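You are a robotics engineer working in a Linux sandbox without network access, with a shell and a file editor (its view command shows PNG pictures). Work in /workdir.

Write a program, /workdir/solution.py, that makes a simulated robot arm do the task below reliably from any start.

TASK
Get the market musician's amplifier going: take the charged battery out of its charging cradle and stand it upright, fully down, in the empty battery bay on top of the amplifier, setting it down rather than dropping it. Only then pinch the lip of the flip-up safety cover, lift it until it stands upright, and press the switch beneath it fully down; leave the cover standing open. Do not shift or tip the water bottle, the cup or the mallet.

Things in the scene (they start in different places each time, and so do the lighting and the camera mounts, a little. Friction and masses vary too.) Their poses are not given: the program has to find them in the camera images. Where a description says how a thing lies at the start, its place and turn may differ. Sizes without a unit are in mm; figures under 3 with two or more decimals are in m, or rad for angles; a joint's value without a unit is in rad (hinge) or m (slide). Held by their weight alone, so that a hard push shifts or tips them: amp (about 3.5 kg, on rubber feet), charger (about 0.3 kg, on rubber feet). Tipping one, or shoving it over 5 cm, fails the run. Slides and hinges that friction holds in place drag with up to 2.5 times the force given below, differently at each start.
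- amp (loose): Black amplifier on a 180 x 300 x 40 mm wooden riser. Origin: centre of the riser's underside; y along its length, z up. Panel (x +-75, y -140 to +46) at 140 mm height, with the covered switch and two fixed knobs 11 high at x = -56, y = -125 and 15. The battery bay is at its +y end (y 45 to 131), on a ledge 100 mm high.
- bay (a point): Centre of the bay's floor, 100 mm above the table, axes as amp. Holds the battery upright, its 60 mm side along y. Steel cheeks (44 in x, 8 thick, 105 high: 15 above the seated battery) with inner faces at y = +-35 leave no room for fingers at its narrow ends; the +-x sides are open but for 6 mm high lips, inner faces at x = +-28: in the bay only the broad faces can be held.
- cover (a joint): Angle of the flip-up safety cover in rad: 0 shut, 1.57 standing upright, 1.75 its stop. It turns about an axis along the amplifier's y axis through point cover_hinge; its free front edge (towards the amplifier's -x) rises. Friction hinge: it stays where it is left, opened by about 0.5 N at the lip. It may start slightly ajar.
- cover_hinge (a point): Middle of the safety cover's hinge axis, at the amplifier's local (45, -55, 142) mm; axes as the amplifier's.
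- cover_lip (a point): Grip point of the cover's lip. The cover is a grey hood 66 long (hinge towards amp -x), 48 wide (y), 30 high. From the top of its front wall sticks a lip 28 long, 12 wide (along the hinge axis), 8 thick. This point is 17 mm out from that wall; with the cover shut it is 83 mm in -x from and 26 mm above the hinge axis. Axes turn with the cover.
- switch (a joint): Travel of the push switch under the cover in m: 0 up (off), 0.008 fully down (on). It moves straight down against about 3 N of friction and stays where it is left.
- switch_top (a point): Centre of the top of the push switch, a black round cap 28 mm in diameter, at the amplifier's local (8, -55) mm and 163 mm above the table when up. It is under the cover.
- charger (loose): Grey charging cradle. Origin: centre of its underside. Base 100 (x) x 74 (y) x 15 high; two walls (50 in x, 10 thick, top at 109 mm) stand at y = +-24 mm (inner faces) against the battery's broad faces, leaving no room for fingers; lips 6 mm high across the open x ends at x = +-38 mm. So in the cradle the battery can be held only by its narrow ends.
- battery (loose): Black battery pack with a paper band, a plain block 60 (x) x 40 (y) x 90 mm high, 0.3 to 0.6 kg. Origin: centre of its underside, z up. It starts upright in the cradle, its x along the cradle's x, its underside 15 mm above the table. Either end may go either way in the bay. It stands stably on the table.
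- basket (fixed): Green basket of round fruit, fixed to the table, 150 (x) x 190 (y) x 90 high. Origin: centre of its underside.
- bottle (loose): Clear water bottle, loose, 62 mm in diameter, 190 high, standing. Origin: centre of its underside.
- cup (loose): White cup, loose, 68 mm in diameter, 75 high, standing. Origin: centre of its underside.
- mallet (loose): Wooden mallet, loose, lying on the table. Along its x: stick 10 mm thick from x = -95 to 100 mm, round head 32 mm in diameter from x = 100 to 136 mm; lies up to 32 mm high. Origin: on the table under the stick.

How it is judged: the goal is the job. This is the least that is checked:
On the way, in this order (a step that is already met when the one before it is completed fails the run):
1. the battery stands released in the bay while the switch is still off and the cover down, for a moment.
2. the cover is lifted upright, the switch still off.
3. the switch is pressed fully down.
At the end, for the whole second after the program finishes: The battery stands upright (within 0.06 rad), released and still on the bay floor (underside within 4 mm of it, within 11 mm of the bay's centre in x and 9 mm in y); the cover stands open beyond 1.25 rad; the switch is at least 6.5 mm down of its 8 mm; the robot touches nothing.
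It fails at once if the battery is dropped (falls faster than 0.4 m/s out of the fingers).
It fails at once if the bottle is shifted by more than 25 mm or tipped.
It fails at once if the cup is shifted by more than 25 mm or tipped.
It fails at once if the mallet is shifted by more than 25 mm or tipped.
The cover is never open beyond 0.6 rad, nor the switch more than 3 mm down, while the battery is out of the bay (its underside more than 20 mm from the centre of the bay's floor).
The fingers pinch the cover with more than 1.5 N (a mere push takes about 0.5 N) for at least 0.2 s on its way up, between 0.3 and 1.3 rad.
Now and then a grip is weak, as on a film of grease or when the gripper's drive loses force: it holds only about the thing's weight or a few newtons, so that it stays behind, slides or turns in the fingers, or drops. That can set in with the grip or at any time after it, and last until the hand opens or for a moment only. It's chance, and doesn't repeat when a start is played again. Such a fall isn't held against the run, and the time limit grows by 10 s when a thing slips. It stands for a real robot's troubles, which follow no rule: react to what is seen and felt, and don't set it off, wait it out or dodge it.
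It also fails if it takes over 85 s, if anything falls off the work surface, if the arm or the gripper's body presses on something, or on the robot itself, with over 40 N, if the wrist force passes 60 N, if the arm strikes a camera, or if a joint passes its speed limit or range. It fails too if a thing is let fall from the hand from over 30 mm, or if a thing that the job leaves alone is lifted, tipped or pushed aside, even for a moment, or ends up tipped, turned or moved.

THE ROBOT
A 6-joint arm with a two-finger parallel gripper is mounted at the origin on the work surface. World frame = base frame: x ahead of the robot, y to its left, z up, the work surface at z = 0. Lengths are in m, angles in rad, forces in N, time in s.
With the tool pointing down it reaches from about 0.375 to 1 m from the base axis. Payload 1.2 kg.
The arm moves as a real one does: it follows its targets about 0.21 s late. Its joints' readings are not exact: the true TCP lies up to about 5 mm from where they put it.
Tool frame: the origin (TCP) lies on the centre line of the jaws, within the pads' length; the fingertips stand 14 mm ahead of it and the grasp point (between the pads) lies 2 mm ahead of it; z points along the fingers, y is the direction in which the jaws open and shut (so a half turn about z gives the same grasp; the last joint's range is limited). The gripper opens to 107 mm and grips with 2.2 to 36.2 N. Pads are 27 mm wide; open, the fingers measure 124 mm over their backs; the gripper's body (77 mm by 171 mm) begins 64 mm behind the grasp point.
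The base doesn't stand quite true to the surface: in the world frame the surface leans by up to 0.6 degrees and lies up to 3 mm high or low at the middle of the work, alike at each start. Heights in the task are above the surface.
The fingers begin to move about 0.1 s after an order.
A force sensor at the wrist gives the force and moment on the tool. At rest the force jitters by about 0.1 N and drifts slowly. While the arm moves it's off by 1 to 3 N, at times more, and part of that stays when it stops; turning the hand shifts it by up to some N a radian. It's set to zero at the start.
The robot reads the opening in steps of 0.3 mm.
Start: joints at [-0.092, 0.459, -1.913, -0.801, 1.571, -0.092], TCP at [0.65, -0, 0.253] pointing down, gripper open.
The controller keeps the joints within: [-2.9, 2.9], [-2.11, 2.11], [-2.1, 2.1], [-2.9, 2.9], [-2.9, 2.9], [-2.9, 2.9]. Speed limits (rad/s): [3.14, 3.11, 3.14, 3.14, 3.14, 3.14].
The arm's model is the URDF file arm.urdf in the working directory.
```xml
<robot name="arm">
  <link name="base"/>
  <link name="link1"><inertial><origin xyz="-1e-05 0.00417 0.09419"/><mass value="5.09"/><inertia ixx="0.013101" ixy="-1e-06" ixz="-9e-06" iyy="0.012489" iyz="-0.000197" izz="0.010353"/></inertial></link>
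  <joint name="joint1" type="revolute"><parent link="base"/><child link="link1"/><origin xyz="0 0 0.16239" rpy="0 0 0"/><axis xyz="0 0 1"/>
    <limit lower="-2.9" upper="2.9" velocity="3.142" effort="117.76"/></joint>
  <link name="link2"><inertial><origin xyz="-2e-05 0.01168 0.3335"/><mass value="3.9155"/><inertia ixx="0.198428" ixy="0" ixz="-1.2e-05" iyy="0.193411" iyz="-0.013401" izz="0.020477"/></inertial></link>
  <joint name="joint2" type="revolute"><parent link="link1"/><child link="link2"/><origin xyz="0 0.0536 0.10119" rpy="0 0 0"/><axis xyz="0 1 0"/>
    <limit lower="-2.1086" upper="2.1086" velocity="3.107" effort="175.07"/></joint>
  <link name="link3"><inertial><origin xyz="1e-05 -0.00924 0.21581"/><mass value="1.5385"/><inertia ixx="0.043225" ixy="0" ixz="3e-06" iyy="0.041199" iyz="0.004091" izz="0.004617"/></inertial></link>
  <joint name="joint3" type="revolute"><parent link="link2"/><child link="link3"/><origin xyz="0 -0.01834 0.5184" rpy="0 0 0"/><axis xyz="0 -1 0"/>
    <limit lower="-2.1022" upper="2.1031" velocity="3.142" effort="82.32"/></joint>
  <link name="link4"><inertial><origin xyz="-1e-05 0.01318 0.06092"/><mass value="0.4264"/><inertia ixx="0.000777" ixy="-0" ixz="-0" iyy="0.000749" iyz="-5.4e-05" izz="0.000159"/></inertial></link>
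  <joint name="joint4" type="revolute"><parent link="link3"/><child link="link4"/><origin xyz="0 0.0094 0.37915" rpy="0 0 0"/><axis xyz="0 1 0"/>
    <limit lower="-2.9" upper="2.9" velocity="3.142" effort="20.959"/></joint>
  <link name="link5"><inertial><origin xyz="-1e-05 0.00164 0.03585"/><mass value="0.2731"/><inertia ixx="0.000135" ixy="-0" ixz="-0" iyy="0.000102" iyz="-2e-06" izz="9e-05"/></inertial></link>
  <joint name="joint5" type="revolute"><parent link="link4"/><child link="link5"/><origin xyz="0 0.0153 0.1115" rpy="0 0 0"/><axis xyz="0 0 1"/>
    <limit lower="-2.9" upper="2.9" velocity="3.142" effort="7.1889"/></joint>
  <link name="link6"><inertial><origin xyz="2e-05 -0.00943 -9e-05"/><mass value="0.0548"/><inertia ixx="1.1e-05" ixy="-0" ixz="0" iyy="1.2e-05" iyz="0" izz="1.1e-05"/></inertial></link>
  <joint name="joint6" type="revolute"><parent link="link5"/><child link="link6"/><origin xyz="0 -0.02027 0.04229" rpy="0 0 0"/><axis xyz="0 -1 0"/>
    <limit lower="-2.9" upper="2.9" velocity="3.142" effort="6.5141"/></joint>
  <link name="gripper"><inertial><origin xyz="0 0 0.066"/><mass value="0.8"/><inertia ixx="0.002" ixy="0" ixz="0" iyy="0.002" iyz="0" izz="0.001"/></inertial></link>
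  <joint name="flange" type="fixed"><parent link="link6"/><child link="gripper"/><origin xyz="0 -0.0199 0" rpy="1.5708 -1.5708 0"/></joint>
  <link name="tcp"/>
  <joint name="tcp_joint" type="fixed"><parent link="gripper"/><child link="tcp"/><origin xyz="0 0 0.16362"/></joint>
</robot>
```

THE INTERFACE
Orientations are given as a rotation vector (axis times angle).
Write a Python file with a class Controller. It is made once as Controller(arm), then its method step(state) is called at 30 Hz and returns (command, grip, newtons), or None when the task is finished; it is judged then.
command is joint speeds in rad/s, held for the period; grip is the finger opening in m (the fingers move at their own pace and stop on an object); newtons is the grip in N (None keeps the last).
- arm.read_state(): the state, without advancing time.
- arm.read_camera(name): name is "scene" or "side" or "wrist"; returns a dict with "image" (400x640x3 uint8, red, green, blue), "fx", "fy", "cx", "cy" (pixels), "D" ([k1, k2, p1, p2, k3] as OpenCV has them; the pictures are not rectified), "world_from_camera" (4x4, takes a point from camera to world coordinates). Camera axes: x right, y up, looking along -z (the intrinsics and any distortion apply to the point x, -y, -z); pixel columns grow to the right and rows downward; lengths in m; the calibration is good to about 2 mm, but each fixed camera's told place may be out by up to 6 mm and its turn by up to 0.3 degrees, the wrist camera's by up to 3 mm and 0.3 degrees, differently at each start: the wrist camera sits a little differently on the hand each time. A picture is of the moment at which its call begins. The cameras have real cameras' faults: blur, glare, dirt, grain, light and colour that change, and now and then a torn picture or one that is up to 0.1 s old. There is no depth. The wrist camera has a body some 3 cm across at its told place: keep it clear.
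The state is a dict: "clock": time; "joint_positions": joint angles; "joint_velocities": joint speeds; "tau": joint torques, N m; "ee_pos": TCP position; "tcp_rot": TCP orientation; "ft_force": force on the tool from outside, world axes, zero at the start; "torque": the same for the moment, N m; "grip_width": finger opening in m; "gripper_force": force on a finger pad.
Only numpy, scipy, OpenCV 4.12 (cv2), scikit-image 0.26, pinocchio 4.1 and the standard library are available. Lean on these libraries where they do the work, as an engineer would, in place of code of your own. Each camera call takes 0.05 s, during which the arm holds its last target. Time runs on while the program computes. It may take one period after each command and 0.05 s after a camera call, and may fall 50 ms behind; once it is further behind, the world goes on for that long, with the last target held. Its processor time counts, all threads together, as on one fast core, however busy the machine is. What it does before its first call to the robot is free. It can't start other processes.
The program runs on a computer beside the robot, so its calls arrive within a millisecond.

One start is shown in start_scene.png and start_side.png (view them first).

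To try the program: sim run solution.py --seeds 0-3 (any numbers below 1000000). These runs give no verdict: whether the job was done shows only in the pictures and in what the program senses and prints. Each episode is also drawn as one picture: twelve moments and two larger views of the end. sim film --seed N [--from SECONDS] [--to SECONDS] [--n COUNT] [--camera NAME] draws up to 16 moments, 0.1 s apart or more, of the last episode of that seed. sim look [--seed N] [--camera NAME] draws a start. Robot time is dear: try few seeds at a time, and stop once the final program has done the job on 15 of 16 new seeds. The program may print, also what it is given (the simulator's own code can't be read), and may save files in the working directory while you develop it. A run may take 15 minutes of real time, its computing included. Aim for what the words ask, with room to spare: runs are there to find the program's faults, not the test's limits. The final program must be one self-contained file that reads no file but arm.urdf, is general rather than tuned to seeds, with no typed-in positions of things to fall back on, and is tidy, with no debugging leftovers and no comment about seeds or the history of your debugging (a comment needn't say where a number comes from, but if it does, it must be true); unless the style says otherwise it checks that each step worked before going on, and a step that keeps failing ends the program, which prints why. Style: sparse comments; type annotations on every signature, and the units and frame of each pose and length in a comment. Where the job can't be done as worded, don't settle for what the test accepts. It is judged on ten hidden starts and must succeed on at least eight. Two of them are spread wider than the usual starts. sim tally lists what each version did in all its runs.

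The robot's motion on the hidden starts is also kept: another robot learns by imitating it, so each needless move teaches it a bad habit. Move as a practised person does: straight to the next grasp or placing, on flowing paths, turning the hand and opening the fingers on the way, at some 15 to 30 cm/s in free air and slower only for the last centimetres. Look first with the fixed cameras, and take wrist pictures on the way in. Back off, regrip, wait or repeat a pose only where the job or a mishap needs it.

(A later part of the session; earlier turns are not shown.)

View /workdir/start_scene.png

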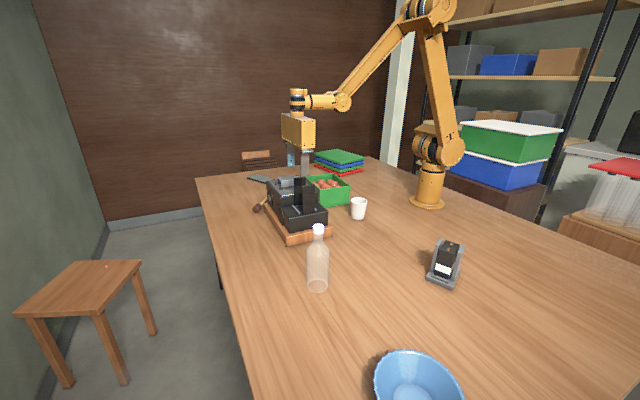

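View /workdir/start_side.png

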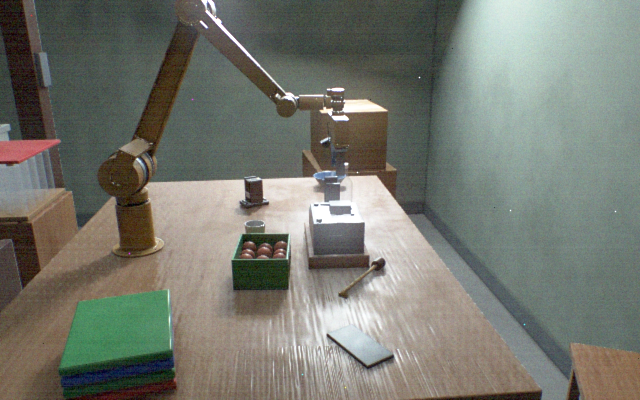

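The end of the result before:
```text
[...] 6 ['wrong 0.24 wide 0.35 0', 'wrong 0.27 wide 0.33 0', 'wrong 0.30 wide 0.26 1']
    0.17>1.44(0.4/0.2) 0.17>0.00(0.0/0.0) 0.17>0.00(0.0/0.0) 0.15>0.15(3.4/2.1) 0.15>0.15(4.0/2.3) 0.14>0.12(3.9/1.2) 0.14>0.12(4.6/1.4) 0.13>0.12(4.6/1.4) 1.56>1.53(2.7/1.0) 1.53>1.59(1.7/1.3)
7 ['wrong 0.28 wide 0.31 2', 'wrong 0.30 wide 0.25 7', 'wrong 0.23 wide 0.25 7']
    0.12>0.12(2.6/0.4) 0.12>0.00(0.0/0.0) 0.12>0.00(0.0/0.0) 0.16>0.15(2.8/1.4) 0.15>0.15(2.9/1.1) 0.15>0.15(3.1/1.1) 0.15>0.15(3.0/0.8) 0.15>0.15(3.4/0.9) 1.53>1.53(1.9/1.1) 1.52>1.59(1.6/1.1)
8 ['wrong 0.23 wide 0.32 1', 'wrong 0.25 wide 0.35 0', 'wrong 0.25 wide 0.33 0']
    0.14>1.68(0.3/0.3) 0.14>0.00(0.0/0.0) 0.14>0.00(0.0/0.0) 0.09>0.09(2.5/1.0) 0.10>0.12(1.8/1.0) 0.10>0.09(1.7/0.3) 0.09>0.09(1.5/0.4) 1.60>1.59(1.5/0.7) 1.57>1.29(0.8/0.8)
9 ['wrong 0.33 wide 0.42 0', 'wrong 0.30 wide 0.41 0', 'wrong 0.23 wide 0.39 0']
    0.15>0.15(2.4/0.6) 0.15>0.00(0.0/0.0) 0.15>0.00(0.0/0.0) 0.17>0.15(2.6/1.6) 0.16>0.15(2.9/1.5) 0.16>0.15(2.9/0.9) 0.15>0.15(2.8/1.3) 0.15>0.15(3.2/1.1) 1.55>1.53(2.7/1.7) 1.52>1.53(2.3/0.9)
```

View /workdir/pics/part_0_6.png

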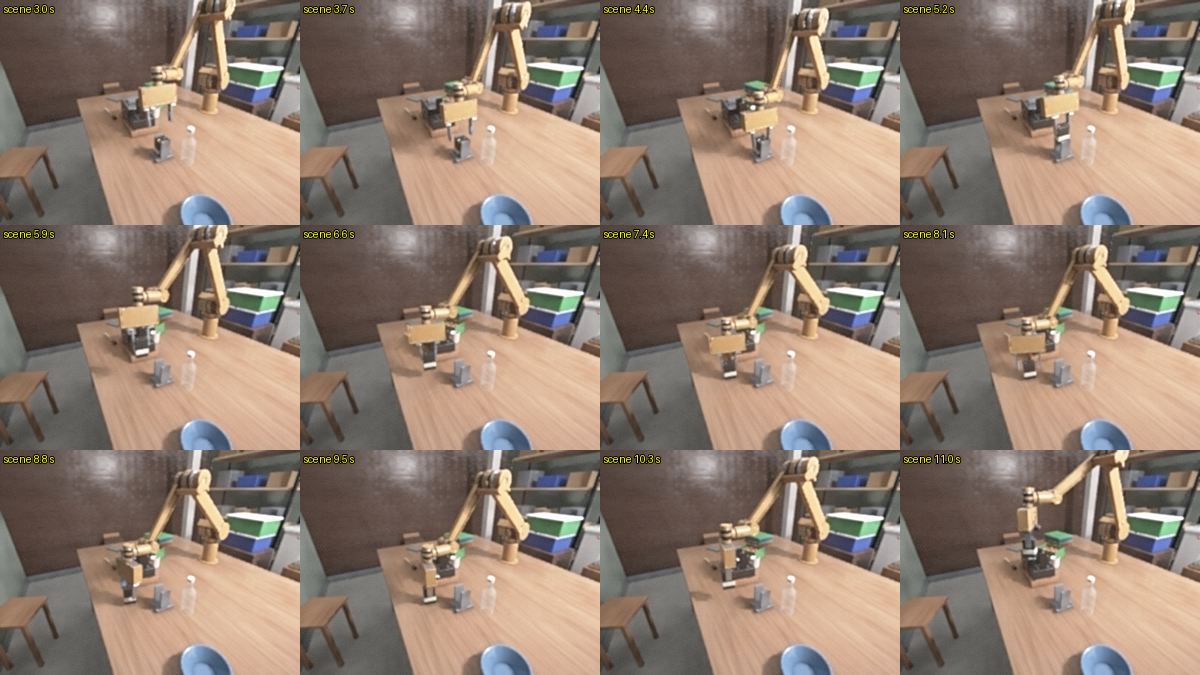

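```bash
cd /workdir; python - <<'E'
s=open('mot.txt').read()
s=s.replace('''        count = 1 + int(max(np.linalg.norm(end[:3, 3] - start[:3, 3]) / 0.03, np.linalg.norm(turn) / 0.25))
''','').replace("for share in np.arange(1, count + 1) / count]","for share in np.arange(1, 6) / 5]")
s=s.replace('''JOINT_RATE = 1.6  # rad/s''','''JOINT_RATE = 1.6  # rad/s''')
s=s.replace('''FAST, NEAR, TOUCH = 0.28, 0.11, 0.022  # m/s''','''FAST, NEAR, TOUCH = 0.28, 0.11, 0.02  # m/s''')
s=s.replace("    return joints[4] < 0","    return bool(joints[4] < 0)")
open('mot.txt','w').write(s)

s=open('vis.py').read()
s=s.replace('''    """params: x, y, z of the underside (world frame, m), yaw."""''','''    """params: x, y, z of the underside's centre (world frame, m), yaw, pitch and roll (rad)."""''')
a=s.index('def search_near'); b=s.index('def silhouette')
s=s[:a]+'''class Track:
    """A model's parameters: the median of the last good fits, so that a stale picture is outvoted."""

    def __init__(self, params: Sequence[float], prior: Sequence[float]) -> None:
        self.params, self.prior = np.array(params, float), prior
        self.fits: list[Array] = []

    def update(self, view: View, model: Model, guesses: Sequence[Array]) -> Fit:
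        found = max((fit([view], model, guess, self.prior, (12, 6, 3)) for guess in guesses),
                    key=lambda each: each.support)
        if found.support > 0.2:
            self.fits.append(found.params)
            self.params = np.median(self.fits[-3:], axis=0) if len(self.fits) > 2 else found.params
        return found

    def steady(self, tolerance: float) -> bool:
        """Whether the last fit agrees (m) with one of the two before it."""
        return any(np.linalg.norm((other - self.fits[-1])[:2]) < tolerance for other in self.fits[-3:-1])


def search_near(view: View, model: Model, guess: Array, span: float, turn: float) -> Array:
    """The best level shift (within span, m) and turn (within turn, rad) of a model's first guess."""
    small = view.halved().halved() if span > 0.02 else view.halved()
    steps = np.linspace(-span, span, 21)
    yaws = guess[3] + 0.08 * np.arange(-round(turn / 0.08), round(turn / 0.08) + 1)
    scores = score_map(small, small.edge_field(1.0), lambda yaw: model(np.r_[guess[:3], yaw, guess[4:]]),
                       steps, steps, yaws, len(steps))
    k, i, j = np.unravel_index(scores.argmax(), scores.shape)
    return np.r_[guess[:2] + steps[[i, j]], guess[2], yaws[k], guess[4:]]


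def search_cover(view: View, amp: Array, low: float, high: float) -> list[Array]:
    """The amp's parameters with the cover at the angle (rad) that shows clearly, if one does."""
    small = view.halved()
    edges, guesses = small.edge_field(0.8), [np.r_[amp[:6], angle] for angle in np.arange(low, high, 0.035)]
    scores = [edge_scores(small, edges, amp_model(guess)[1:], np.zeros((1, 3)))[0] for guess in guesses]
    return [guesses[np.argmax(scores)]] if max(scores) > 1.1 else []


def search_table(view: View, centre: Array) -> list[Array]:
    """Likely parameters of a battery that stands or lies around a point of the table (world frame, m)."""
    small = view.halved()
    edges, steps, yaws = small.edge_field(1.3), np.arange(-0.22, 0.22, 0.004), np.arange(16) * np.pi / 16
    xs, ys, guesses = centre[0] + steps, centre[1] + steps, []
    for height, pitch, roll in ((0.045, 0, 0), (0.02, 0, np.pi / 2), (0.03, np.pi / 2, 0)):
        def lying(yaw: float) -> Array:
            return frame(0, 0, centre[2] + height, yaw, pitch, roll) @ frame(z=-0.045)

        scores = score_map(small, edges, lambda yaw: [(BATTERY_FROM_AFAR, lying(yaw))], xs, ys, yaws, 28)
        for _ in range(4):
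            k, i, j = np.unravel_index(scores.argmax(), scores.shape)
            scores[:, max(i - 4, 0):i + 5, max(j - 4, 0):j + 5] = 0
            guesses += [np.r_[lying(yaw)[:3, 3] + (xs[i], ys[j], 0), yaw, pitch, roll]
                        for yaw in (yaws[k], yaws[k] + np.pi)]
    return guesses


def battery_likeness(view: View, pose: Array) -> float:
    """How much brighter the band and the contacts are than the casing, for a battery at a world pose."""
    def brightness(points: list[tuple[float, float, float]]) -> float:
        points = apply(pose, MM * np.array(points))
        columns, rows = view.project(points[view.sees(points, [(BATTERY, pose)])]).round().astype(int).T
        return np.median(view.image[rows, columns, 0]) if len(rows) > 2 else np.nan

    ring = [(x, y) for x in (-20, -10, 0, 10, 20) for y in (-20.5, 20.5)]
    ring += [(x, y) for x in (-30.5, 30.5) for y in (-12, -4, 4, 12)]
    band, casing = (brightness([(x, y, z) for x, y in ring for z in heights]) for heights in ((24, 32), (8, 52, 66)))
    contacts, top = (brightness([(x, y, 90.5) for x in (-21, -18, -15, 15, 18, 21) for y in ys])
                     for ys in ((-1.5, 1.5), (-11, 11)))
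    return np.nan_to_num(np.log([band / casing, contacts / top])).clip(-0.3, 0.3).sum()


'''+s[b:]
s=s.replace('''BOTTLE = turned(''','''BATTERY_FROM_AFAR = Shape([(-30, 30, -20, 20, 0, 90)], spacing=10)
BOTTLE = turned(''')
s=s.replace("self.rated = rated = sorted(rated, key=lambda pair: -pair[0])\n        places = []\n        for _, place in rated:","places = []\n        for _, place in sorted(rated, key=lambda pair: -pair[0]):")
s=s.replace("        self.cradles = self.find_cradles()\n","        self.cradles, self.clutter = self.find_cradles(), self.find_clutter()\n").replace("def clutter(","def find_clutter(").replace("1.0 * self.clutter()","self.clutter")
s=s.replace("(box_distance(flat, amp, (0.075, 0.14)), 0.14), (box","(box_distance(flat, amp, (0.09, 0.15)), 0.04), (box_distance(flat, amp, (0.075, 0.14)), 0.14),\n                  (box")
s=s.replace('''            things.append((box_distance(flat, frame(*cradle[:4]), (0.025, 0.034)), 0.109))''','''            things += [(box_distance(flat, frame(*cradle[:4]), (0.025, 0.034)), 0.109),
                       (box_distance(flat, frame(*cradle[:4]), (0.05, 0.037)), 0.021)]''')
s=s.replace('''    count: int  # edge samples in view
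    spread: Array  # standard deviations of the parameters
''','''    count: int  # edge samples in view
''').replace("return Fit(params, 0.0, 0, np.array(prior))","return Fit(params, 0.0, 0)").replace(", len(likely), np.sqrt(np.diag(np.linalg.inv(hessian))))",", len(likely))")
s=s.replace("from dataclasses import dataclass, field","from dataclasses import dataclass")
open('vis.py','w').write(s)
E
cat > task.txt <<'E'
# ---------------------------------------------------------------- the robot's skills

class GiveUp(Exception):
    """A step can't be done."""


class Slip(Exception):
    """The battery isn't, or is no longer, in the fingers."""


@dataclass(frozen=True)
class Style:
    """How the hand takes a grip frame, which has its origin at the TCP, y between the jaws and z up."""
    folded: bool
    lean: float  # rad about the jaws' axis
    turn: float  # 0 or pi about the fingers

    def tool(self, grip: Array, back: float = 0.0) -> Array:
        """The tool pose (world frame), drawn back along the fingers by a distance in m."""
        return grip @ frame(pitch=self.lean) @ frame(z=back, yaw=self.turn) @ DOWN

    def grip(self, tool: Array) -> Array:
        return tool @ np.linalg.inv(self.tool(np.eye(4)))


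def styles(folds: Sequence[bool], lean: float) -> list[Style]:
    leans = np.arange(-round(lean / 0.05), round(lean / 0.05) + 1) * 0.05
    return [Style(*choice) for choice in itertools.product(folds, leans, (0, np.pi))]


def nothing() -> bool:
    return False


class Robot:
    """Moves, finger actions and pictures. A generator yields once for each control period."""

    def __init__(self, arm: Any) -> None:
        self.cameras, self.kinematics = Cameras(arm), Kinematics()
        self.motion: Motion | None = None
        self.opening, self.squeeze = OPEN, FIRM  # m, N
        self.last_picture = -np.inf

    def sense(self, state: dict[str, Any]) -> None:
        self.clock, self.joints = state["clock"], np.array(state["joint_positions"])
        self.width, self.pad_force = state["grip_width"], state["gripper_force"]
        self.upward_force, self.tool = state["ft_force"][2], self.kinematics.tool(self.joints)
        self.motion = self.motion or Motion(self.kinematics, self.joints)

    @property
    def lead(self) -> Array:
        """The tool pose (world frame, m) that the arm is heading for."""
        return self.kinematics.tool(self.motion.lead)

    @property
    def folded(self) -> bool:
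        return is_folded(self.motion.lead)

    def distance(self, tool: Array, axes: int = 3) -> float:
        """How far (m) the hand is from a tool pose, a turn counting as at a 0.1 m radius."""
        turn = pin.log3(self.tool[:3, :3].T @ tool[:3, :3])
        return max(np.linalg.norm((tool - self.tool)[:axes, 3]), 0.1 * np.linalg.norm(turn))

    def due(self, interval: float = 0.3) -> bool:
        return self.clock - self.last_picture >= interval

    def picture(self) -> tuple[View, Array]:
        self.last_picture = self.clock
        return self.cameras.wrist(self.width)

    def move(self, path: Callable[[], list[Leg]], watch: Watch = nothing) -> Steps:
        """Run along a path, planned afresh after each picture. Returns whether the watch cut it short."""
        index, legs, planned = 0, path(), self.last_picture
        while index < len(legs):
            index = self.motion.advance(legs, index)
            yield
            if watch():
                return True
            if self.last_picture != planned:
                legs, planned = path(), self.last_picture
        return False

    def slide(self, goal: Callable[[], Array], speed: float, watch: Watch = nothing) -> Steps:
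        start, folded = self.lead, self.folded
        return (yield from self.move(lambda: self.kinematics.line(start, goal(), folded, speed), watch))

    def hop(self, goal: Callable[[], Array], folded: bool, height: Callable[[], float],
            corners: tuple[float, float], watch: Watch = nothing, speed: float = FAST) -> Steps:
        start = self.motion.lead
        return (yield from self.move(lambda: self.kinematics.hop(start, goal(), folded, height(), corners, speed), watch))

    def wait(self, done: Watch, limit: float) -> Steps:
        end = self.clock + limit
        while not done():
            if self.clock >= end:
                return False
            yield
        return True

    def settle(self, within: float, watch: Watch = nothing) -> Steps:
        yield from self.wait(lambda: watch() or self.distance(self.lead) < within, 1.0)

    def pinch(self, newtons: float, size: float) -> Steps:
        """Close the fingers. Returns whether they hold something of the given size (m)."""
        self.opening, self.squeeze = 0.0, newtons
        widths = deque(maxlen=3)

        def closed() -> bool:
            widths.append(self.width)
            return len(widths) == 3 and np.ptp(widths) < 0.0005 and (self.pad_force > newtons / 2 or self.width < 0.002)

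        return (yield from self.wait(closed, 1.2)) and abs(self.width - size) < 0.004

    def release(self, opening: float, slack: float = 0.008) -> Steps:
        self.opening, wide = opening, min(self.width + slack, opening - 0.002)
        yield from self.wait(lambda: self.width > wide, 1.0)

    def lower(self, stages: Sequence[tuple[Callable[[], Array], float]], newtons: float,
              watch: Watch = nothing) -> Steps:
        """Slide through tool poses, each at its speed, until something pushes back. Returns whether it did."""
        history = deque(maxlen=30)

        def push() -> float:
            history.append(self.upward_force)
            return self.upward_force - np.percentile(history, 30)

        def pushed() -> bool:
            return push() > newtons or watch()

        for goal, speed in stages:
            while (yield from self.slide(goal, speed, pushed)):
                self.motion.halt(self.joints)
                if not (yield from self.wait(lambda: push() < newtons / 3, 0.09)):
                    return True
        touched = yield from self.wait(pushed, 0.5)
        self.motion.halt(self.joints)
        return touched


# ---------------------------------------------------------------- the job

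HOLD = 0.068  # m, the TCP's height above the underside of the gripped battery
BY_ENDS, BY_FACES = frame(z=HOLD, yaw=np.pi / 2), frame(z=HOLD)  # grip frames in the battery's frame, m
BATTERY_PRIOR = (0.004, 0.004, 0.002, 0.05, 0.005, 0.005)  # m, rad
TRAVEL = 0.253  # m, a TCP height at which the empty hand clears everything
ON_LIP = np.array([-0.087, 0, 0.026])  # the pinched point in the cover's frame, m
COVER_OPEN = 1.66  # rad
HAND_POINTS = MM * np.array([*itertools.product((-38, 38), (-85, -40, 0, 40, 85), (-62, -105, -150)),
                             *itertools.product((-13, 13), (-62, 62), (14,)),
                             *itertools.product((60, 92), (-38, -6), (-128,))])  # tool frame, m


class Controller(Robot):
    def __init__(self, arm: Any) -> None:
        super().__init__(arm)
        self.script = self.run()

    def step(self, state: dict[str, Any]) -> tuple[Array, float, float] | None:
        self.sense(state)
        try:
            next(self.script)
        except StopIteration:
            return None
        except GiveUp as reason:
            print(f"Stopped: {reason}.")
            return None
        return self.motion.command(), self.opening, self.squeeze

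    def run(self) -> Steps:
        self.look_around()
        yield from self.install_battery()
        yield from self.open_cover()
        yield from self.press_switch()
        print("Done: the battery is in the bay, the cover stands open and the switch is down.")

    # ---- looking

    @property
    def amp_pose(self) -> Array:
        return frame(*self.amp.params[:6])

    @property
    def battery_pose(self) -> Array:
        """The pose (world frame, m) of the battery where it rests."""
        return cradle_model(self.cradle.params)[1][1] if self.in_cradle else frame(*self.battery.params)

    def look_around(self) -> None:
        self.cameras.calibrate(self.tool, self.width)
        self.survey = Survey([self.cameras.read(name, 3) for name in ("scene", "side")])
        self.amp = Track([*self.survey.amp, 0, 0, 0.1], (0.005, 0.005, 0.004, 0.03, 0.004, 0.004, 0.1))
        view, _ = self.picture()
        self.amp.update(view, amp_model, [self.amp.params, search_near(view, amp_model, self.amp.params, 0.025, 0.08)])
        self.try_next_cradle()

    def try_next_cradle(self) -> None:
        if not self.survey.cradles:
            raise GiveUp("the cradle with the battery wasn't found")
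        x, y, yaw = self.survey.cradles.pop(0)
        self.cradle = Track([x, y, self.amp.params[2] / 2, yaw, 0, 0, 0], (0.01, 0.01, 0.004, 0.1, 0.003, 0.0015, 0.03))
        self.in_cradle = True

    def look_at_amp(self, view: View, battery: Parts, cover: tuple[float, float] | None = None) -> Fit:
        """Refine the amp's pose, and search for the cover in a range of angles (rad) if one is given."""
        view.blockers += battery
        level = self.amp.params * (1, 1, 1, 1, 0, 0, 1)
        guesses = [level] if self.amp.steady(0.002) else [level, search_near(view, amp_model, level, 0.01, 0)]
        if cover and (clear := search_cover(view, guesses[-1], *cover)):
            guesses[-1] = clear[0]
        return self.amp.update(view, amp_model, guesses)

    def look_at_battery(self, span: float, turn: float) -> None:
        """Refine the resting battery's pose, searching within a span (m) and a turn (rad)."""
        track, model = (self.cradle, cradle_model) if self.in_cradle else (self.battery, battery_model)
        view, _ = self.picture()
        track.update(view, model, [track.params, search_near(view, model, track.params, span, turn)])

    def in_hand(self, params: Array) -> Array:
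        """The battery's pose in the grip frame. params: x, y, z (m) and pitch (rad) off the intended."""
        return frame(*params[:3], 0, params[3]) @ np.linalg.inv(self.hold)

    def look_at_held(self) -> tuple[View, Parts]:
        view, tool = self.picture()
        grip = self.style.grip(tool)

        def model(params: Array) -> Parts:
            return [(BATTERY, grip @ self.in_hand(params))]

        small, shifts = view.halved(), np.array(list(itertools.product(np.arange(-12, 13, 2), [0], np.arange(-34, 15, 2))))
        edges, pitches = small.edge_field(1.2), self.held.params[3] + np.arange(-0.24, 0.25, 0.06)
        scores = np.array([edge_scores(small, edges, model([0, 0, 0, pitch]), MM * shifts @ grip[:3, :3].T)
                           for pitch in pitches])
        k, i = np.unravel_index(scores.argmax(), scores.shape)
        before = self.held.params
        found = self.held.update(view, model, [before, np.r_[MM * shifts[i], pitches[k]]])
        if found.support > 0.28 and (np.abs(found.params - before) > (0.005, 1, 0.006, 0.08)).any():
            self.held.params, self.held.fits = found.params, [found.params]
        return view, model(self.held.params)

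    # ---- planning

    def effort(self, style: Style, grip: Array) -> float:
        tool = style.tool(grip)
        turn = self.kinematics.solve(tool, style.folded)[5] - self.motion.lead[5]
        tilt = max(abs(style.lean), np.arccos(np.clip(-tool[2, 2], -1, 1)))
        return 1.5 * tilt + 0.1 * abs(turn) + 1.2 * (style.folded != self.folded)

    def easiest(self, options: list[Style], grips: Sequence[Array], what: str) -> Style:
        for style in sorted(options, key=lambda option: self.effort(option, grips[0])):
            if self.kinematics.reaches([style.tool(grip) for grip in grips], style.folded):
                return style
        raise GiveUp(f"{what} is out of reach")

    def bay_tool(self) -> Array:
        """The tool pose (world frame, m) that seats the battery with the wrist camera over the panel."""
        return self.amp_pose @ BAY @ frame(yaw=-np.pi / 2) @ BY_FACES @ DOWN

    def bay_folds(self) -> list[bool]:
        tools = [self.bay_tool(), raised(self.bay_tool(), 0.045)]
        return [fold for fold in (False, True) if self.kinematics.reaches(tools, fold, 0.025)]

    def battery_grip(self, hold: Array) -> Array:
        """The grip frame (world frame, m) on the resting battery, with the fingertips off the table."""
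        grip = self.battery_pose @ hold
        return raised(grip, max(0.028 + self.cradle.params[2] - grip[2, 3], 0))

    def room(self, tools: Sequence[Array], mind_cradle: bool = True) -> float:
        points = np.vstack([apply(tool, HAND_POINTS) for tool in tools])
        return self.survey.clearance(points, self.cradle.params if mind_cradle else None)

    def choose_grip(self) -> None:
        """Choose how to pick up the battery where it rests, and the wrist's fold at the bay."""
        plans, folds = [], self.bay_folds()
        for hold in [BY_ENDS] if self.in_cradle else [BY_ENDS, BY_FACES]:
            grip = self.battery_grip(hold)
            for style in styles((False, True), 0.9) if abs(grip[2, 1]) < 0.2 else []:
                tools = [style.tool(grip), style.tool(grip, 0.06), style.tool(raised(grip, 0.13))]
                if tools[0][2, 2] > -0.6 or not self.kinematics.reaches(tools, style.folded, 0.05):
                    continue
                room = self.room(tools, not self.in_cradle)
                cost = self.effort(style, grip) + 100 * max(0.035 - room, 0)
                for fold in folds if room > 0 else []:
                    turn = self.kinematics.solve(tools[0], fold)[5] - self.kinematics.solve(self.bay_tool(), fold)[5]
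                    plans.append((cost + 2.0 * (style.folded != fold) + 0.05 * abs(turn), hold, style, fold))
        if not plans:
            raise GiveUp("no grip reaches both the battery and the bay")
        _, self.hold, self.style, self.bay_folded = min(plans, key=lambda plan: plan[0])

    def choose_spot(self) -> Array:
        """Where to stand the battery for the change of grip: its pose in the world frame, m."""
        grip, reaches = self.style.grip(self.tool), self.kinematics.reaches
        heading = np.arctan2(-grip[0, 1], grip[1, 1]) - np.arctan2(grip[1, 3], grip[0, 3])
        for turn in (0, 0.8, -0.8, 1.6, -1.6, np.pi):
            def grip_at(x: float, y: float) -> Array:
                return frame(x, y, self.cradle.params[2] + HOLD, np.arctan2(y, x) + heading + turn)

            def workable(radius: float) -> bool:
                setting, taking = self.style.tool(grip_at(radius, 0)), frame(radius, 0, HOLD, np.pi / 2) @ DOWN
                return (reaches([setting, raised(setting, 0.14)], self.style.folded)
                        and reaches([taking, raised(taking, 0.19)], self.bay_folded))

            if radii := list(filter(workable, np.arange(0.42, 0.8, 0.01))):
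                spots = self.survey.free_spots(self.cradle.params, grip[:2, 3], min(radii), max(radii))
                spot = next((s for s in spots if self.room([self.style.tool(grip_at(*s))]) > 0.025), spots[0])
                return grip_at(*spot) @ np.linalg.inv(self.hold)
        raise GiveUp("there is no place within reach to change the grip")

    def ready_for_bay(self) -> bool:
        """Whether the battery stands where its broad faces can be taken from straight above."""
        if self.in_cradle or self.battery_pose[2, 2] < 0.95:
            return False
        tools = [self.battery_grip(BY_FACES) @ frame(yaw=turn) @ DOWN for turn in (0, np.pi)]
        in_bay = np.linalg.norm((self.battery_pose - self.amp_pose @ BAY)[:3, 3]) < 0.04
        return in_bay or any(self.kinematics.reaches([tool, raised(tool, 0.15)], self.bay_folded)
                             and self.room([tool]) > 0.008 for tool in tools)

    # ---- the battery

    def install_battery(self) -> Steps:
        for _ in range(5):
            try:
                if self.ready_for_bay():
                    yield from self.take_by_faces(from_above=True)
                else:
                    yield from self.fetch()
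                    yield from self.stand_on_table()
                    yield from self.take_by_faces(from_above=False)
                yield from self.seat_in_bay()
            except Slip as slip:
                print(f"At {self.clock:.1f} s {slip}; looking for it.")
                yield from self.find_battery()
            if self.seated():
                return
        raise GiveUp("the battery couldn't be brought into the bay in five tries")

    def seated(self) -> bool:
        pose = np.linalg.inv(self.amp_pose @ BAY) @ self.battery_pose
        return (np.abs(pose[:3, 3]) < (0.010, 0.008, 0.004)).all() and pose[2, 2] > np.cos(0.06)

    def approach(self, grasp: Callable[[float], Array], watch: Watch) -> Steps:
        """Bring the open hand to just short of a grasp, over the other things if it comes from afar."""
        self.opening = OPEN
        if self.style.folded != self.folded or np.linalg.norm((self.lead - grasp(0.0))[:2, 3]) > 0.03:
            yield from self.hop(lambda: grasp(0.10), self.style.folded, lambda: TRAVEL, (0.03, 0.05), watch)
        yield from self.slide(lambda: grasp(0.06), NEAR, watch)

    def close_on_battery(self, grasp: Callable[[], Array], watch: Watch) -> Steps:
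        yield from self.slide(grasp, NEAR, watch)
        yield from self.settle(0.007, watch)
        self.size = 0.06 if self.hold is BY_ENDS else 0.04
        if not (yield from self.pinch(FIRM, self.size)):
            raise Slip("the fingers didn't close firmly on the battery")
        self.picked_from = self.battery_pose
        offset = np.linalg.inv(self.style.grip(self.tool)) @ self.picked_from @ self.hold
        self.held = Track([offset[0, 3], 0, offset[2, 3], 0], (0.004, 0.001, 0.004, 0.05))

    def fetch(self) -> Steps:
        """Pick the battery out of the cradle, or up from where it fell."""
        def grasp(back: float = 0.0) -> Array:
            return self.style.tool(self.battery_grip(self.hold), back)

        def watch() -> None:
            if self.due() and self.distance(grasp(0.06), 2) < 0.07 and self.distance(grasp()) > 0.035:
                self.look_at_battery(*next(searches, (0.012, 0.08)))

        for _ in range(4):
            track = self.cradle if self.in_cradle else self.battery
            searches = iter([] if track.fits else [(0.036, 0.3), (0.024, np.pi / 2), (0.036, 0.3)])
            self.choose_grip()
            planned = grasp()
            yield from self.approach(grasp, watch)
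            seen = yield from self.wait(lambda: watch() or track.steady(0.004), 2.0)
            if seen and np.abs(grasp() - planned)[:3, :3].max() < 0.4 and self.kinematics.reaches([grasp()], self.folded, 0):
                return (yield from self.close_on_battery(grasp, watch))
            if not seen and self.in_cradle:
                self.try_next_cradle()
        raise GiveUp("the battery wasn't seen clearly enough to grip it")

    def take_by_faces(self, from_above: bool) -> Steps:
        def grasp(back: float = 0.0) -> Array:
            return self.style.tool(self.battery_grip(BY_FACES), back)

        def turning(style: Style) -> float:
            there, seat = (self.kinematics.solve(tool, self.bay_folded)[5]
                           for tool in (style.tool(self.battery_grip(BY_FACES)), self.bay_tool()))
            return abs(there - self.motion.lead[5]) + 0.5 * abs(seat - there) + 10 * (abs(there) > 2.8)

        def watch() -> None:
            if self.due() and self.distance(grasp(), 2) < 0.06:
                self.look_at_battery(0.008, 0)

        self.hold, self.style = BY_FACES, min(styles([self.bay_folded], 0), key=turning)
        if from_above or self.style.folded != self.folded:
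            yield from self.approach(grasp, watch)
        yield from self.close_on_battery(grasp, watch)

    def placing(self, battery: Array) -> Array:
        """The tool pose that brings the held battery to a pose (both in the world frame, m)."""
        x, _, z, pitch = self.held.params
        return self.style.tool(battery @ np.linalg.inv(self.in_hand([x, 0, z, pitch * (abs(pitch) > 0.035)])))

    def held_pose(self) -> Array:
        return self.style.grip(self.tool) @ self.in_hand(self.held.params)

    def check_hold(self) -> None:
        if self.width < self.size - 0.005:
            raise Slip("the battery slipped out of the fingers")

    def carry(self, goal: Callable[[], Array], height: Callable[[], float], corners: tuple[float, float],
              look: Callable[[], Any], speed: float) -> Steps:
        """Hop with the battery. If the grip proves weak at the outset, put it back to grip it afresh."""
        start, gripped = self.lead, self.held.params

        def failing() -> bool:
            self.check_hold()
            if self.clock - began > 0.35:
                look()
            sliding = (np.abs(self.held.params - gripped) > (0.008, 1, 0.008, 0.15)).any()
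            return (sliding or self.pad_force < FIRM / 3) and np.linalg.norm((self.tool - start)[:2, 3]) < 0.004

        began = self.clock
        if (yield from self.hop(goal, self.folded, height, corners, failing, speed)):
            self.motion.halt(self.joints)
            yield from self.set_down(self.picked_from, 0.012)
            raise Slip("the grip was weak, and the battery was put back")

    def set_down(self, battery: Array, margin: float) -> Steps:
        """Lower the battery to a pose (world frame, m), slowly within a margin (m), until it is borne."""
        stages = [(lambda: self.placing(raised(battery, margin)), NEAR), (lambda: self.placing(raised(battery, -0.012)), TOUCH)]
        yield from self.lower(stages, 4.0, self.check_hold)
        self.look_at_held()

    def stand_on_table(self) -> Steps:
        spot = self.choose_spot()
        yield from self.carry(lambda: self.placing(raised(spot, 0.04)), lambda: self.placing(raised(spot, 0.14))[2, 3],
                              (0.025, 0.04), lambda: self.due(0.35) and self.look_at_held(), 0.22)
        yield from self.set_down(spot, 0.008)
        pose = self.held_pose()
        if pose[2, 3] > spot[2, 3] + 0.02:
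            raise GiveUp("something is in the way where the battery was to stand")
        self.in_cradle = False
        self.battery = Track([*pose[:3, 3], np.arctan2(pose[1, 0], pose[0, 0]), 0, 0], BATTERY_PRIOR)
        yield from self.release(0.10, 0.02)

    def seat_in_bay(self) -> Steps:
        def seat(height: float, aside: float = 0.0) -> Array:
            return self.placing(self.amp_pose @ BAY @ frame(-aside, 0, height, self.style.turn - np.pi / 2))

        def look() -> None:
            near = self.distance(seat(0, aside), 2) < 0.04
            if self.due(0.25 if near else 0.4):
                view, battery = self.look_at_held()
                if near:
                    self.look_at_amp(view, battery)

        def watch() -> None:
            self.check_hold()
            if self.tool[2, 3] > seat(0.05)[2, 3]:
                look()

        def lined_up() -> bool:
            return watch() or (self.amp.steady(0.004) and self.distance(seat(0, aside), 2) < 0.004)

        # A folded wrist may not reach high above the bay: the battery then comes in by the open side.
        aside = next((offset for offset in np.arange(0, 0.08, 0.01)
                      if self.kinematics.reaches([seat(0.135, offset)], self.folded, 0.01)), 0.08)
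        self.amp.fits.clear()
        yield from self.carry(lambda: seat(0.12, aside), lambda: seat(0.135)[2, 3], (0.09, 0.015), look, FAST)
        for _ in range(3):
            yield from self.slide(lambda: seat(0.113, aside), 0.025, watch)
            if not (yield from self.wait(lined_up, 2.5)):
                continue
            yield from self.lower([(lambda: seat(0.095, 0.85 * aside), 0.05), (lambda: seat(0.04), NEAR),
                                   (lambda: seat(0.007), NEAR), (lambda: seat(-0.012), TOUCH)], 5.0, watch)
            self.look_at_held()
            pose = self.held_pose()
            if pose[2, 3] < (self.amp_pose @ BAY)[2, 3] + 0.012:
                yield from self.release(0.062)
                return self.check_seat(pose)
            self.amp.fits.clear()
            yield from self.slide(lambda: seat(0.12, aside), NEAR, self.check_hold)
        raise GiveUp("the battery won't go down into the bay")

    def check_seat(self, felt: Array) -> None:
        """Look where the battery stands after it was let go at a pose (world frame, m)."""
        self.battery = Track([*felt[:3, 3], np.arctan2(felt[1, 0], felt[0, 0]), 0, 0], (0.003, 0.003, 0.002, 0.03, 0.02, 0.02))
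        view, _ = self.picture()
        view.blockers += amp_model(self.amp.params)
        self.battery.update(view, battery_model, [self.battery.params])

    def find_battery(self) -> Steps:
        """Open the hand and look for the battery, from higher up if it isn't where it was or should be."""
        self.opening, lost_at = OPEN, self.tool[:3, 3]
        yield from self.release(OPEN, 0.02)
        if self.lead[2, 3] < self.battery_pose[2, 3] + 0.14:
            above = raised(self.lead, self.battery_pose[2, 3] + 0.14 - self.lead[2, 3])
            yield from self.slide(lambda: above, FAST)
        yield from self.settle(0.004)
        if self.spot_battery(None):
            return
        bearing, radius = np.arctan2(lost_at[1], lost_at[0]), np.hypot(*lost_at[:2])
        for swing, outwards in ((0, 0), (0, -0.1), (0, 0.1), (0.25, 0), (-0.25, 0)):
            x, y = (radius + outwards) * np.array([np.cos(bearing + swing), np.sin(bearing + swing)])
            grip = frame(x, y, 0.3, bearing + np.pi / 2)
            options = styles([self.folded], 0)
            tools = [self.kinematics.solve(style.tool(grip), self.folded) for style in options]
            joints = min(tools, key=lambda each: abs(each[5] - self.motion.lead[5])).clip(-JOINT_RANGE, JOINT_RANGE)
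            yield from self.hop(lambda: self.kinematics.tool(joints), self.folded, lambda: 0.3, (0.03, 0))
            yield from self.settle(0.004)
            if self.spot_battery(np.array([x, y, self.cradle.params[2]])):
                return
        raise GiveUp("the battery wasn't found standing or lying flat after it slipped")

    def spot_battery(self, centre: Array | None) -> bool:
        """Check the cradle, the bay, the last place and the table round a centre (world frame, m)."""
        view, _ = self.picture()
        view.blockers += amp_model(self.amp.params) + cradle_model(self.cradle.params)[:1]
        home, bay = frame(*self.cradle.params[:4]) @ frame(z=0.015), self.amp_pose @ BAY
        known = [np.r_[home[:3, 3], self.cradle.params[3], 0, 0], np.r_[bay[:3, 3], self.amp.params[3] + np.pi / 2, 0, 0]]
        known += [] if self.in_cradle else [self.battery.params]
        guesses = known + [search_near(view, battery_model, guess, 0.018, 0.16) for guess in known]
        guesses += [] if centre is None else search_table(view, centre)
        fits = [fit([view], battery_model, guess, (0.005, 0.005, 0.002, 0.1, 0.02, 0.02), (12, 6, 3)) for guess in guesses]
        ratings = [each.support + 0.5 * battery_likeness(view, frame(*each.params)) if each.count > 40 else 0 for each in fits]
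        if max(ratings) < 0.38:
            return False
        params = fits[np.argmax(ratings)].params
        self.battery = Track(params, BATTERY_PRIOR)
        self.battery.fits.append(params)
        self.in_cradle = np.linalg.norm(params[:3] - home[:3, 3]) < 0.015 and frame(*params)[2, 2] > 0.95
        self.cradle.fits = self.cradle.fits[-1:]
        return True

    # ---- the cover and the switch

    def lip_grip(self, angle: float) -> Array:
        """The grip frame (world frame, m) on the lip with the cover at an angle (rad)."""
        return frame(*apply(self.amp_pose @ HINGE @ frame(pitch=angle), ON_LIP), self.amp.params[3])

    def look_at_panel(self, cover: tuple[float, float] | None) -> None:
        self.look_at_amp(self.picture()[0], battery_model(self.battery.params), cover)

    def open_cover(self) -> Steps:
        grips = [raised(self.lip_grip(angle), 0.01) for angle in (0, 0.8, COVER_OPEN)]
        self.style = self.easiest(styles([self.folded], 0.5), grips, "the cover")
        angles = (0.0, 0.6)
        for _ in range(4):
            self.amp.fits.clear()
            if (yield from self.pinch_lip(angles)) and (yield from self.swing_cover()):
                yield from self.release(0.03)
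                self.amp.params[6] = COVER_OPEN - 0.07
                self.amp.fits.clear()
                self.look_at_panel((1.2, 1.76))
                if self.amp.params[6] > 1.42:
                    return
            print(f"At {self.clock:.1f} s the cover isn't up; taking its lip again.")
            yield from self.release(0.036)
            angles = (0.0, 1.76)
        raise GiveUp("the cover couldn't be lifted in four tries")

    def pinch_lip(self, angles: tuple[float, float]) -> Steps:
        def grasp(back: float = 0.0) -> Array:
            return self.style.tool(self.lip_grip(self.amp.params[6]), 0.005 + back)

        def watch() -> None:
            if self.tool[2, 3] > self.amp.params[2] + 0.22:
                self.opening = 0.036
            if self.due(0.25) and self.distance(grasp(0.03), 2) < 0.04 + 0.06 * again and self.distance(grasp()) > 0.012:
                self.look_at_panel(angles)

        again = angles[1] > 1
        height = self.amp.params[2] + (0.275 if again else 0.25)
        if again:
            above = raised(self.lead, height - self.lead[2, 3])
            yield from self.slide(lambda: above, NEAR)
            yield from self.settle(0.005)
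            self.look_at_panel(angles)
        yield from self.hop(lambda: grasp(0.035), self.folded, lambda: height, (0.02, 0.025), watch, 0.22)
        if not (yield from self.wait(lambda: watch() or self.amp.fits, 1.5)):
            return False
        yield from self.slide(grasp, 0.05, watch)
        yield from self.settle(0.003, watch)
        return (yield from self.pinch(LIGHT, 0.012))

    def swing_cover(self) -> Steps:
        """Lead the lip round the hinge. Returns whether it stayed pinched all the way."""
        forces = deque([self.pad_force], maxlen=4)

        def lost() -> bool:
            forces.append(self.pad_force)
            return self.width < 0.007 or max(forces) < 2.0

        arc = [(self.kinematics.solve(self.style.tool(self.lip_grip(angle), 0.005), self.folded), 0.10)
               for angle in np.linspace(self.amp.params[6], COVER_OPEN, 20)]
        if not (yield from self.move(lambda: arc, lost)):
            yield from self.settle(0.003, lost)
        self.motion.halt(self.joints)
        return not lost()

    def press_switch(self) -> Steps:
        def cap(height: float) -> Array:
            return frame(*apply(self.amp_pose, SWITCH + (0, 0, height)), self.amp.params[3])

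        def touch(height: float) -> Array:
            """The tool pose (world frame) with the fingertips' lowest edge a height (m) over the raised switch."""
            edge = frame(-0.002 - np.clip(0.1 * style.lean, -0.008, 0.005), 0, 0.0127 * abs(np.sin(style.lean)))
            return style.tool(cap(height) @ edge, 0.014)

        def watch() -> None:
            if self.distance(touch(0), 2) < 0.03:
                self.opening = 0.0
                if self.due():
                    self.look_at_panel(None)

        style = self.easiest(styles([self.folded], 0.3), [cap(0.005), cap(0.05)], "the switch")
        height, self.squeeze = self.lead[2, 3] + 0.003, FIRM
        for _ in range(3):
            yield from self.hop(lambda: touch(0.025), self.folded, lambda: height, (0, 0.025), watch, 0.14)
            yield from self.wait(lambda: watch() or self.width < 0.015, 1.0)
            stopped = yield from self.lower([(lambda: touch(0.004), NEAR), (lambda: touch(-0.018), 0.016)], 11.0)
            depth = touch(0)[2, 3] - self.tool[2, 3]
            yield from self.slide(lambda: touch(0.045), 0.15)
            yield from self.settle(0.005)
            if stopped and 0.0055 < depth < 0.0115:
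                return
            print(f"At {self.clock:.1f} s the switch didn't feel fully down; pressing it again.")
            self.look_at_panel(None)
        raise GiveUp("the switch didn't go down in three tries")
E
python - <<'E'
s=open('mot.txt').read()
s=s.replace("PERIOD = 1 / 30\n","Watch = Callable[[], Any]  # called once a period; a true result ends the move or the wait\nPERIOD = 1 / 30  # s\nOPEN = 0.107  # m\nFIRM, LIGHT = 36.0, 5.0  # N\n")
open('mot.txt','w').write(s)
s=open('vis.py').read()
s=s.replace("def free_spots(self, cradle: Array, nearest","def free_spots(self, cradle: Array, start: Array, nearest").replace("way = distance(cradle) +","way = distance(start) +")
open('vis.py','w').write(s)
E
cat > devtail.txt <<'E'

import pickle as _pk, time as _tm, os as _os, inspect as _in
np.set_printoptions(precision=4,suppress=True,linewidth=200)
_Base=Controller; _me=[None]; _upd=Track.update
def _rec(s,tag,f,v,m):
    s.pics.append((s.clock,tag,cv2.convertScaleAbs(v.image,alpha=255),v.intrinsics,v.pose,[(h.low,h.high,T) for h,T in v.blockers],f.params,[(h.points,h.tangents,h.low,h.high,T) for h,T in m(f.params)]))
    s.txt.append(f'{s.clock:.2f} {tag} {f.params} sup {f.support:.2f} n {f.count} @ {s.tool[:3,3]}')
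def _update(t,v,m,g):
    f=_upd(t,v,m,g); _rec(_me[0],{'amp_model':'amp','cradle_model':'cradle','battery_model':'battery','model':'held'}[m.__name__],f,v,m); return f
Track.update=_update
_like=battery_likeness
def battery_likeness(v,T):
    r=_like(v,T); L=_in.currentframe().f_back.f_locals; f=L.get('each')
    if f is not None: _me[0].cands.append((f.support+.5*r,r,f,v))
    return r
INJECT=None
class Controller(_Base):
    def __init__(s,arm):
        super().__init__(arm); s.log=[]; s.pics=[]; s.txt=[]; _me[0]=s; s.cands=[]; s.phase=('',0); s.inj=None; s.out=[]
    def note(s,t):
        s.txt.append(f'{s.clock:.2f} {t}'); s.out.append(f'{s.clock:.1f} {t}')
    def spot_battery(s,c):
        s.cands=[]; r=super().spot_battery(c); s.cands.sort(key=lambda c:-c[0])
        if s.cands: _rec(s,'spot',s.cands[0][2],s.cands[0][3],battery_model)
        s.note(f'spot {r} '+' '.join(f'[{c[0]:.2f} l{c[1]:.2f} {c[2].params.round(2)}]' for c in s.cands[:4])); return r
    def choose_grip(s):
        super().choose_grip(); s.note(f'grip f{s.style.folded:d} lean {s.style.lean:.2f} bayf{s.bay_folded:d}')
    def lower(s,st,n,*a):
        r=yield from super().lower(st,n,*a); s.note(f'lower {r} {1e3*(s.tool[2,3]-st[-1][0]()[2,3])-(10 if n>10 else 12):.1f}'); return r
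    def check_seat(s,felt):
        super().check_seat(felt); T=np.linalg.inv(s.amp_pose@BAY)@s.battery_pose; s.note(f'seat {(T[:3,3]*1e3).round(1)} tilt {np.arccos(min(1,T[2,2])):.3f}')
    def step(s,st):
        try: r=super().step(st)
        except Exception:
            import traceback; print(traceback.format_exc()); r=None
        m=s.motion
        g=s.script; names=[]
        while g is not None: names.append(g.__name__); g=g.gi_yieldfrom
        s.names=names
        if r is not None and INJECT: r=INJECT(s,r)
        s.log.append(np.r_[st['clock'],s.tool[:3,3],s.kinematics.tool(m.sent)[:3,3],st['ft_force'],st['torque'],st['grip_width'],st['gripper_force'],s.opening,st['joint_positions'],m.sent])
        if r is None or st['clock']>84:
            k=_tm.time_ns()%10**9; print(' | '.join(s.out)); print('KEY',k,'end',round(st['clock'],2),'cover %.2f'%s.amp.params[6])
            _pk.dump((np.array(s.log),s.pics,s.txt),open(f'/workdir/runs/k{k}.pkl','wb')); return None
        return r
E
sed -i 's/devtail.txt > dev.py/devtail.txt $2 > dev.py/' go.sh
./go.sh 10-13;  python summ.py 10 11 12 13
```

```text
seed 10: ran (27.32 s, 1.66 s of it while the program computed)
  peaks (forces smoothed over 0.04 s; joint_speed as a share of its limit): {'wrist_N': 21.97, 'joint_speed': 0.51}
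  printed:
    Done: the battery is in the bay, the cover stands open and the switch is down.
    0.0 grip f0 lean -0.55 bayf0 | 9.1 lower True 0.1 | 17.5 lower True 1.5 | 17.8 seat [ 3.3 -0.1  1.9] tilt 0.006 | 25.3 lower True 0.1
    KEY 810613407 end 26.02 cover 1.55
seed 11: ran (32.68 s, 1.05 s of it while the program computed)
  peaks (forces smoothed over 0.04 s; joint_speed as a share of its limit): {'wrist_N': 12.95, 'joint_speed': 0.51}
  printed:
    Done: the battery is in the bay, the cover stands open and the switch is down.
    0.0 grip f1 lean 0.00 bayf1 | 9.7 lower True 0.5 | 16.9 lower True -0.9 | 17.1 seat [ 0.7 17.2  9.2] tilt 0.008 | 23.0 lower True 4.5 | 23.2 seat [0.2 2.5 1.1] tilt 0.022 | 30.6 lower True -0.2
    KEY 598482035 end 31.38 cover 1.64
seed 12: ran (27.52 s, 1.33 s of it while the program computed)
  peaks (forces smoothed over 0.04 s; joint_speed as a share of its limit): {'wrist_N': 16.27, 'joint_speed': 0.51}
  printed:
    Done: the battery is in the bay, the cover stands open and the switch is down.
    0.0 grip f1 lean 0.00 bayf1 | 9.6 lower True 1.5 | 17.6 lower True 1.1 | 17.8 seat [ 0.6 -0.1  1.2] tilt 0.008 | 25.5 lower True -0.5
    KEY 249735947 end 26.22 cover 1.62
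seed 13: ran (30.55 s, 0.97 s of it while the program computed)
  peaks (forces smoothed over 0.04 s; joint_speed as a share of its limit): {'wrist_N': 35.9, 'joint_speed': 0.51}
  printed:
    At 20.4 s the grip was weak, and the battery was put back; looking for it.
    Done: the battery is in the bay, the cover stands open and the switch is down.
    0.0 grip f0 lean 0.00 bayf0 | 7.6 lower True 0.7 | 16.4 lower True -0.4 | 16.6 seat [ 1.1 18.6  6.2] tilt 0.012 | 20.4 lower True 16.7 | 21.2 spot True [0.53 l0.27 [0.69 0.16 0.1  1.47 0.01 0.01]] [0.51 l0.28 [0.69 0.16 0.1  1.47 0.01 0.01]] [0.49 l0.36 [ 0.69  0.16  0.1  -1.66 -0.01 -0.02]] [0.28 l-0.15 [ 0.69  0.17  0.1  -1.65 -0.05 -0.04]] | 28.6 lower True 0.3
    KEY 870471653 end 29.25 cover 1.56
seed 10 drawn, picture: /workdir/pics/film_57_10.png
seed 11 drawn, picture: /workdir/pics/film_57_11.png
seed 12 drawn, picture: /workdir/pics/film_57_12.png
seed 13 drawn, picture: /workdir/pics/film_57_13.png
4 run
==  10
cradle 0.24 0.31 0.42 0.44 0.41
held 0.38 0.41 0.42 0.45 0.40 0.33 0.44 0.44 0.41 0.36 0.34 0.32 0.39 0.28 0.36 0.35 0.35 0.35 0.35 0.34 0.29
    (-6 3 0.03) (-0 -1 0.07) (-0 -4 -0.01) (-0 -4 -0.01) (-1 -4 -0.01) (0 -3 0.01) (0 -3 0.01) (0 -3 0.01) (0 -2 0.01) (0 -2 0.01) (0 -2 0.01) (0 -2 0.01) (0 -1 0.01) (-0 -1 0.01) (-0 -0 0.00) (-0 -0 0.00) (-0 -0 0.00) (-0 -0 0.00) (-0 -0 0.00) (-1 1 -0.03) (-3 1 0.08)
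battery 0.33 0.32 0.38
amp 0.33 0.41 0.45 0.45 0.46 0.46 0.45 0.42 0.27 0.32 0.34 0.36 0.34 0.31 0.32
    (0 0 1 0.15) (0 1 0 0.15) (0 0 -0 0.15) (0 -0 -0 0.15) (-0 -0 -0 0.15) (0 -0 -0 0.15) (0 -0 -1 0.15) (0 -0 -0 0.15) (-0 -0 1 0.19) (-0 0 0 0.19) (-0 0 0 0.20) (-0 0 0 0.19) (0 -0 -0 0.18) (-0 1 1 1.55) (-1 1 1 1.55)
==  11
cradle 0.20 0.34 0.36 0.31
held 0.34 0.36 0.39 0.40 0.41 0.32 0.35 0.40 0.42 0.38 0.38 0.37 0.35 0.34 0.34 0.34 0.34 0.34 0.29 0.33 0.34 0.30 0.31 0.32 0.32 0.32 0.41 0.38 0.40 0.35
    (-0 -0 0.01) (-0 0 0.01) (-0 -0 0.01) (-0 -0 0.01) (-0 -0 0.01) (-0 0 0.01) (-1 -1 -0.00) (-0 -1 -0.00) (-0 -1 -0.00) (-0 -0 -0.00) (-0 -0 -0.00) (-0 -1 -0.00) (-0 -1 -0.00) (-0 -0 -0.00) (-0 -1 -0.00) (-0 -0 -0.00) (-0 -0 0.00) (-0 -0 0.03) (-4 8 0.21) (1 -5 -0.07) (2 -6 -0.11) (5 -5 -0.17) (5 -5 -0.15) (16 -6 0.02) (11 -5 0.23) (11 -4 0.23) (12 -5 0.23) (11 -9 0.22) (11 -10 0.22) (11 -10 0.22)
battery 0.34 0.38 0.27 0.35 0.31 0.28 0.32 0.30 0.29
amp 0.36 0.47 0.47 0.46 0.48 0.48 0.48 0.45 0.40 0.45 0.47 0.45 0.46 0.42 0.46 0.42 0.39 0.39 0.21 0.36 0.38 0.40 0.38 0.33 0.29
    (-1 -1 -1 0.10) (-0 0 -0 0.10) (-0 0 0 0.10) (-0 0 0 0.10) (-0 0 -0 0.10) (-0 0 -0 0.10) (-0 0 -0 0.10) (0 0 -0 0.10) (0 -0 0 0.10) (0 -0 0 0.10) (-0 -0 0 0.10) (-0 0 -0 0.10) (-0 0 -0 0.10) (-0 0 -1 0.10) (-0 -0 -0 0.10) (0 -0 0 0.10) (0 -0 0 0.06) (0 -0 -0 0.10) (2 -0 1 0.04) (1 0 1 0.03) (1 -0 -1 0.03) (1 -0 1 0.03) (1 -0 1 0.03) (2 0 1 1.62) (1 0 1 1.64)
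==  12
cradle 0.20 0.31 0.37 0.33
held 0.30 0.35 0.34 0.35 0.40 0.35 0.37 0.38 0.36 0.29 0.32 0.36 0.38 0.36 0.38 0.37 0.37 0.36 0.34 0.33 0.28
    (0 2 -0.05) (-0 1 0.01) (-0 0 0.01) (0 0 0.01) (0 0 0.01) (-0 0 0.01) (1 2 0.01) (1 1 0.01) (1 1 0.01) (1 1 0.01) (1 1 0.02) (1 1 0.01) (1 2 0.01) (0 2 0.01) (0 2 0.01) (0 2 0.01) (0 2 0.01) (0 2 0.01) (-0 2 0.00) (-0 2 0.00) (-2 6 0.04)
battery 0.30 0.34 0.35
amp 0.34 0.35 0.48 0.50 0.49 0.47 0.48 0.46 0.20 0.36 0.36 0.37 0.38 0.34 0.32
    (-2 1 -1 0.11) (0 1 0 0.09) (-0 0 -0 0.09) (-0 0 -0 0.09) (-0 0 -1 0.09) (-0 0 -1 0.09) (-0 -0 -1 0.09) (0 0 -4 0.09) (1 -1 1 0.04) (-0 -0 0 0.06) (0 -0 0 0.06) (0 -0 0 0.06) (0 -0 0 0.05) (1 -0 0 1.62) (0 0 0 1.62)
==  13
cradle 0.29 0.39 0.37 0.35
held 0.32 0.38 0.38 0.40 0.44 0.33 0.38 0.36 0.38 0.42 0.38 0.31 0.31 0.34 0.29 0.34 0.35 0.35 0.36 0.32 0.34 0.30 0.27 0.36 0.34
    (0 -1 0.02) (0 -1 0.01) (0 -1 0.01) (0 -1 0.01) (0 -0 0.01) (-0 -1 0.00) (-0 -0 -0.00) (-0 -1 0.00) (-0 -0 -0.00) (-0 0 -0.00) (-0 -0 -0.00) (-1 -1 -0.01) (-0 -0 0.00) (-0 0 -0.00) (3 8 0.02) (-0 -0 0.00) (-0 -1 -0.00) (-0 -1 0.00) (-0 -1 0.00) (-0 -1 -0.00) (-0 0 0.02) (-5 4 0.19) (8 -4 0.05) (12 -33 0.18) (12 -33 0.18)
battery 0.23 0.34 0.31 0.36 0.37 0.35 0.36 0.30
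amp 0.42 0.40 0.50 0.48 0.47 0.49 0.48 0.48 0.49 0.41 0.44 0.31 0.37 0.38 0.37 0.36 0.36 0.33
    (1 -0 0 0.07) (0 1 1 0.08) (-0 0 -0 0.08) (-0 0 0 0.08) (-0 0 -0 0.08) (-0 0 -0 0.08) (-0 -0 -0 0.08) (-0 0 -0 0.08) (-0 0 -0 0.08) (-0 -0 0 0.08) (-0 -0 1 0.08) (0 -1 0 0.05) (0 -1 -0 0.08) (1 -1 -0 0.08) (1 -1 0 0.05) (1 -0 0 0.07) (1 1 -0 1.56) (1 0 0 1.56)
```

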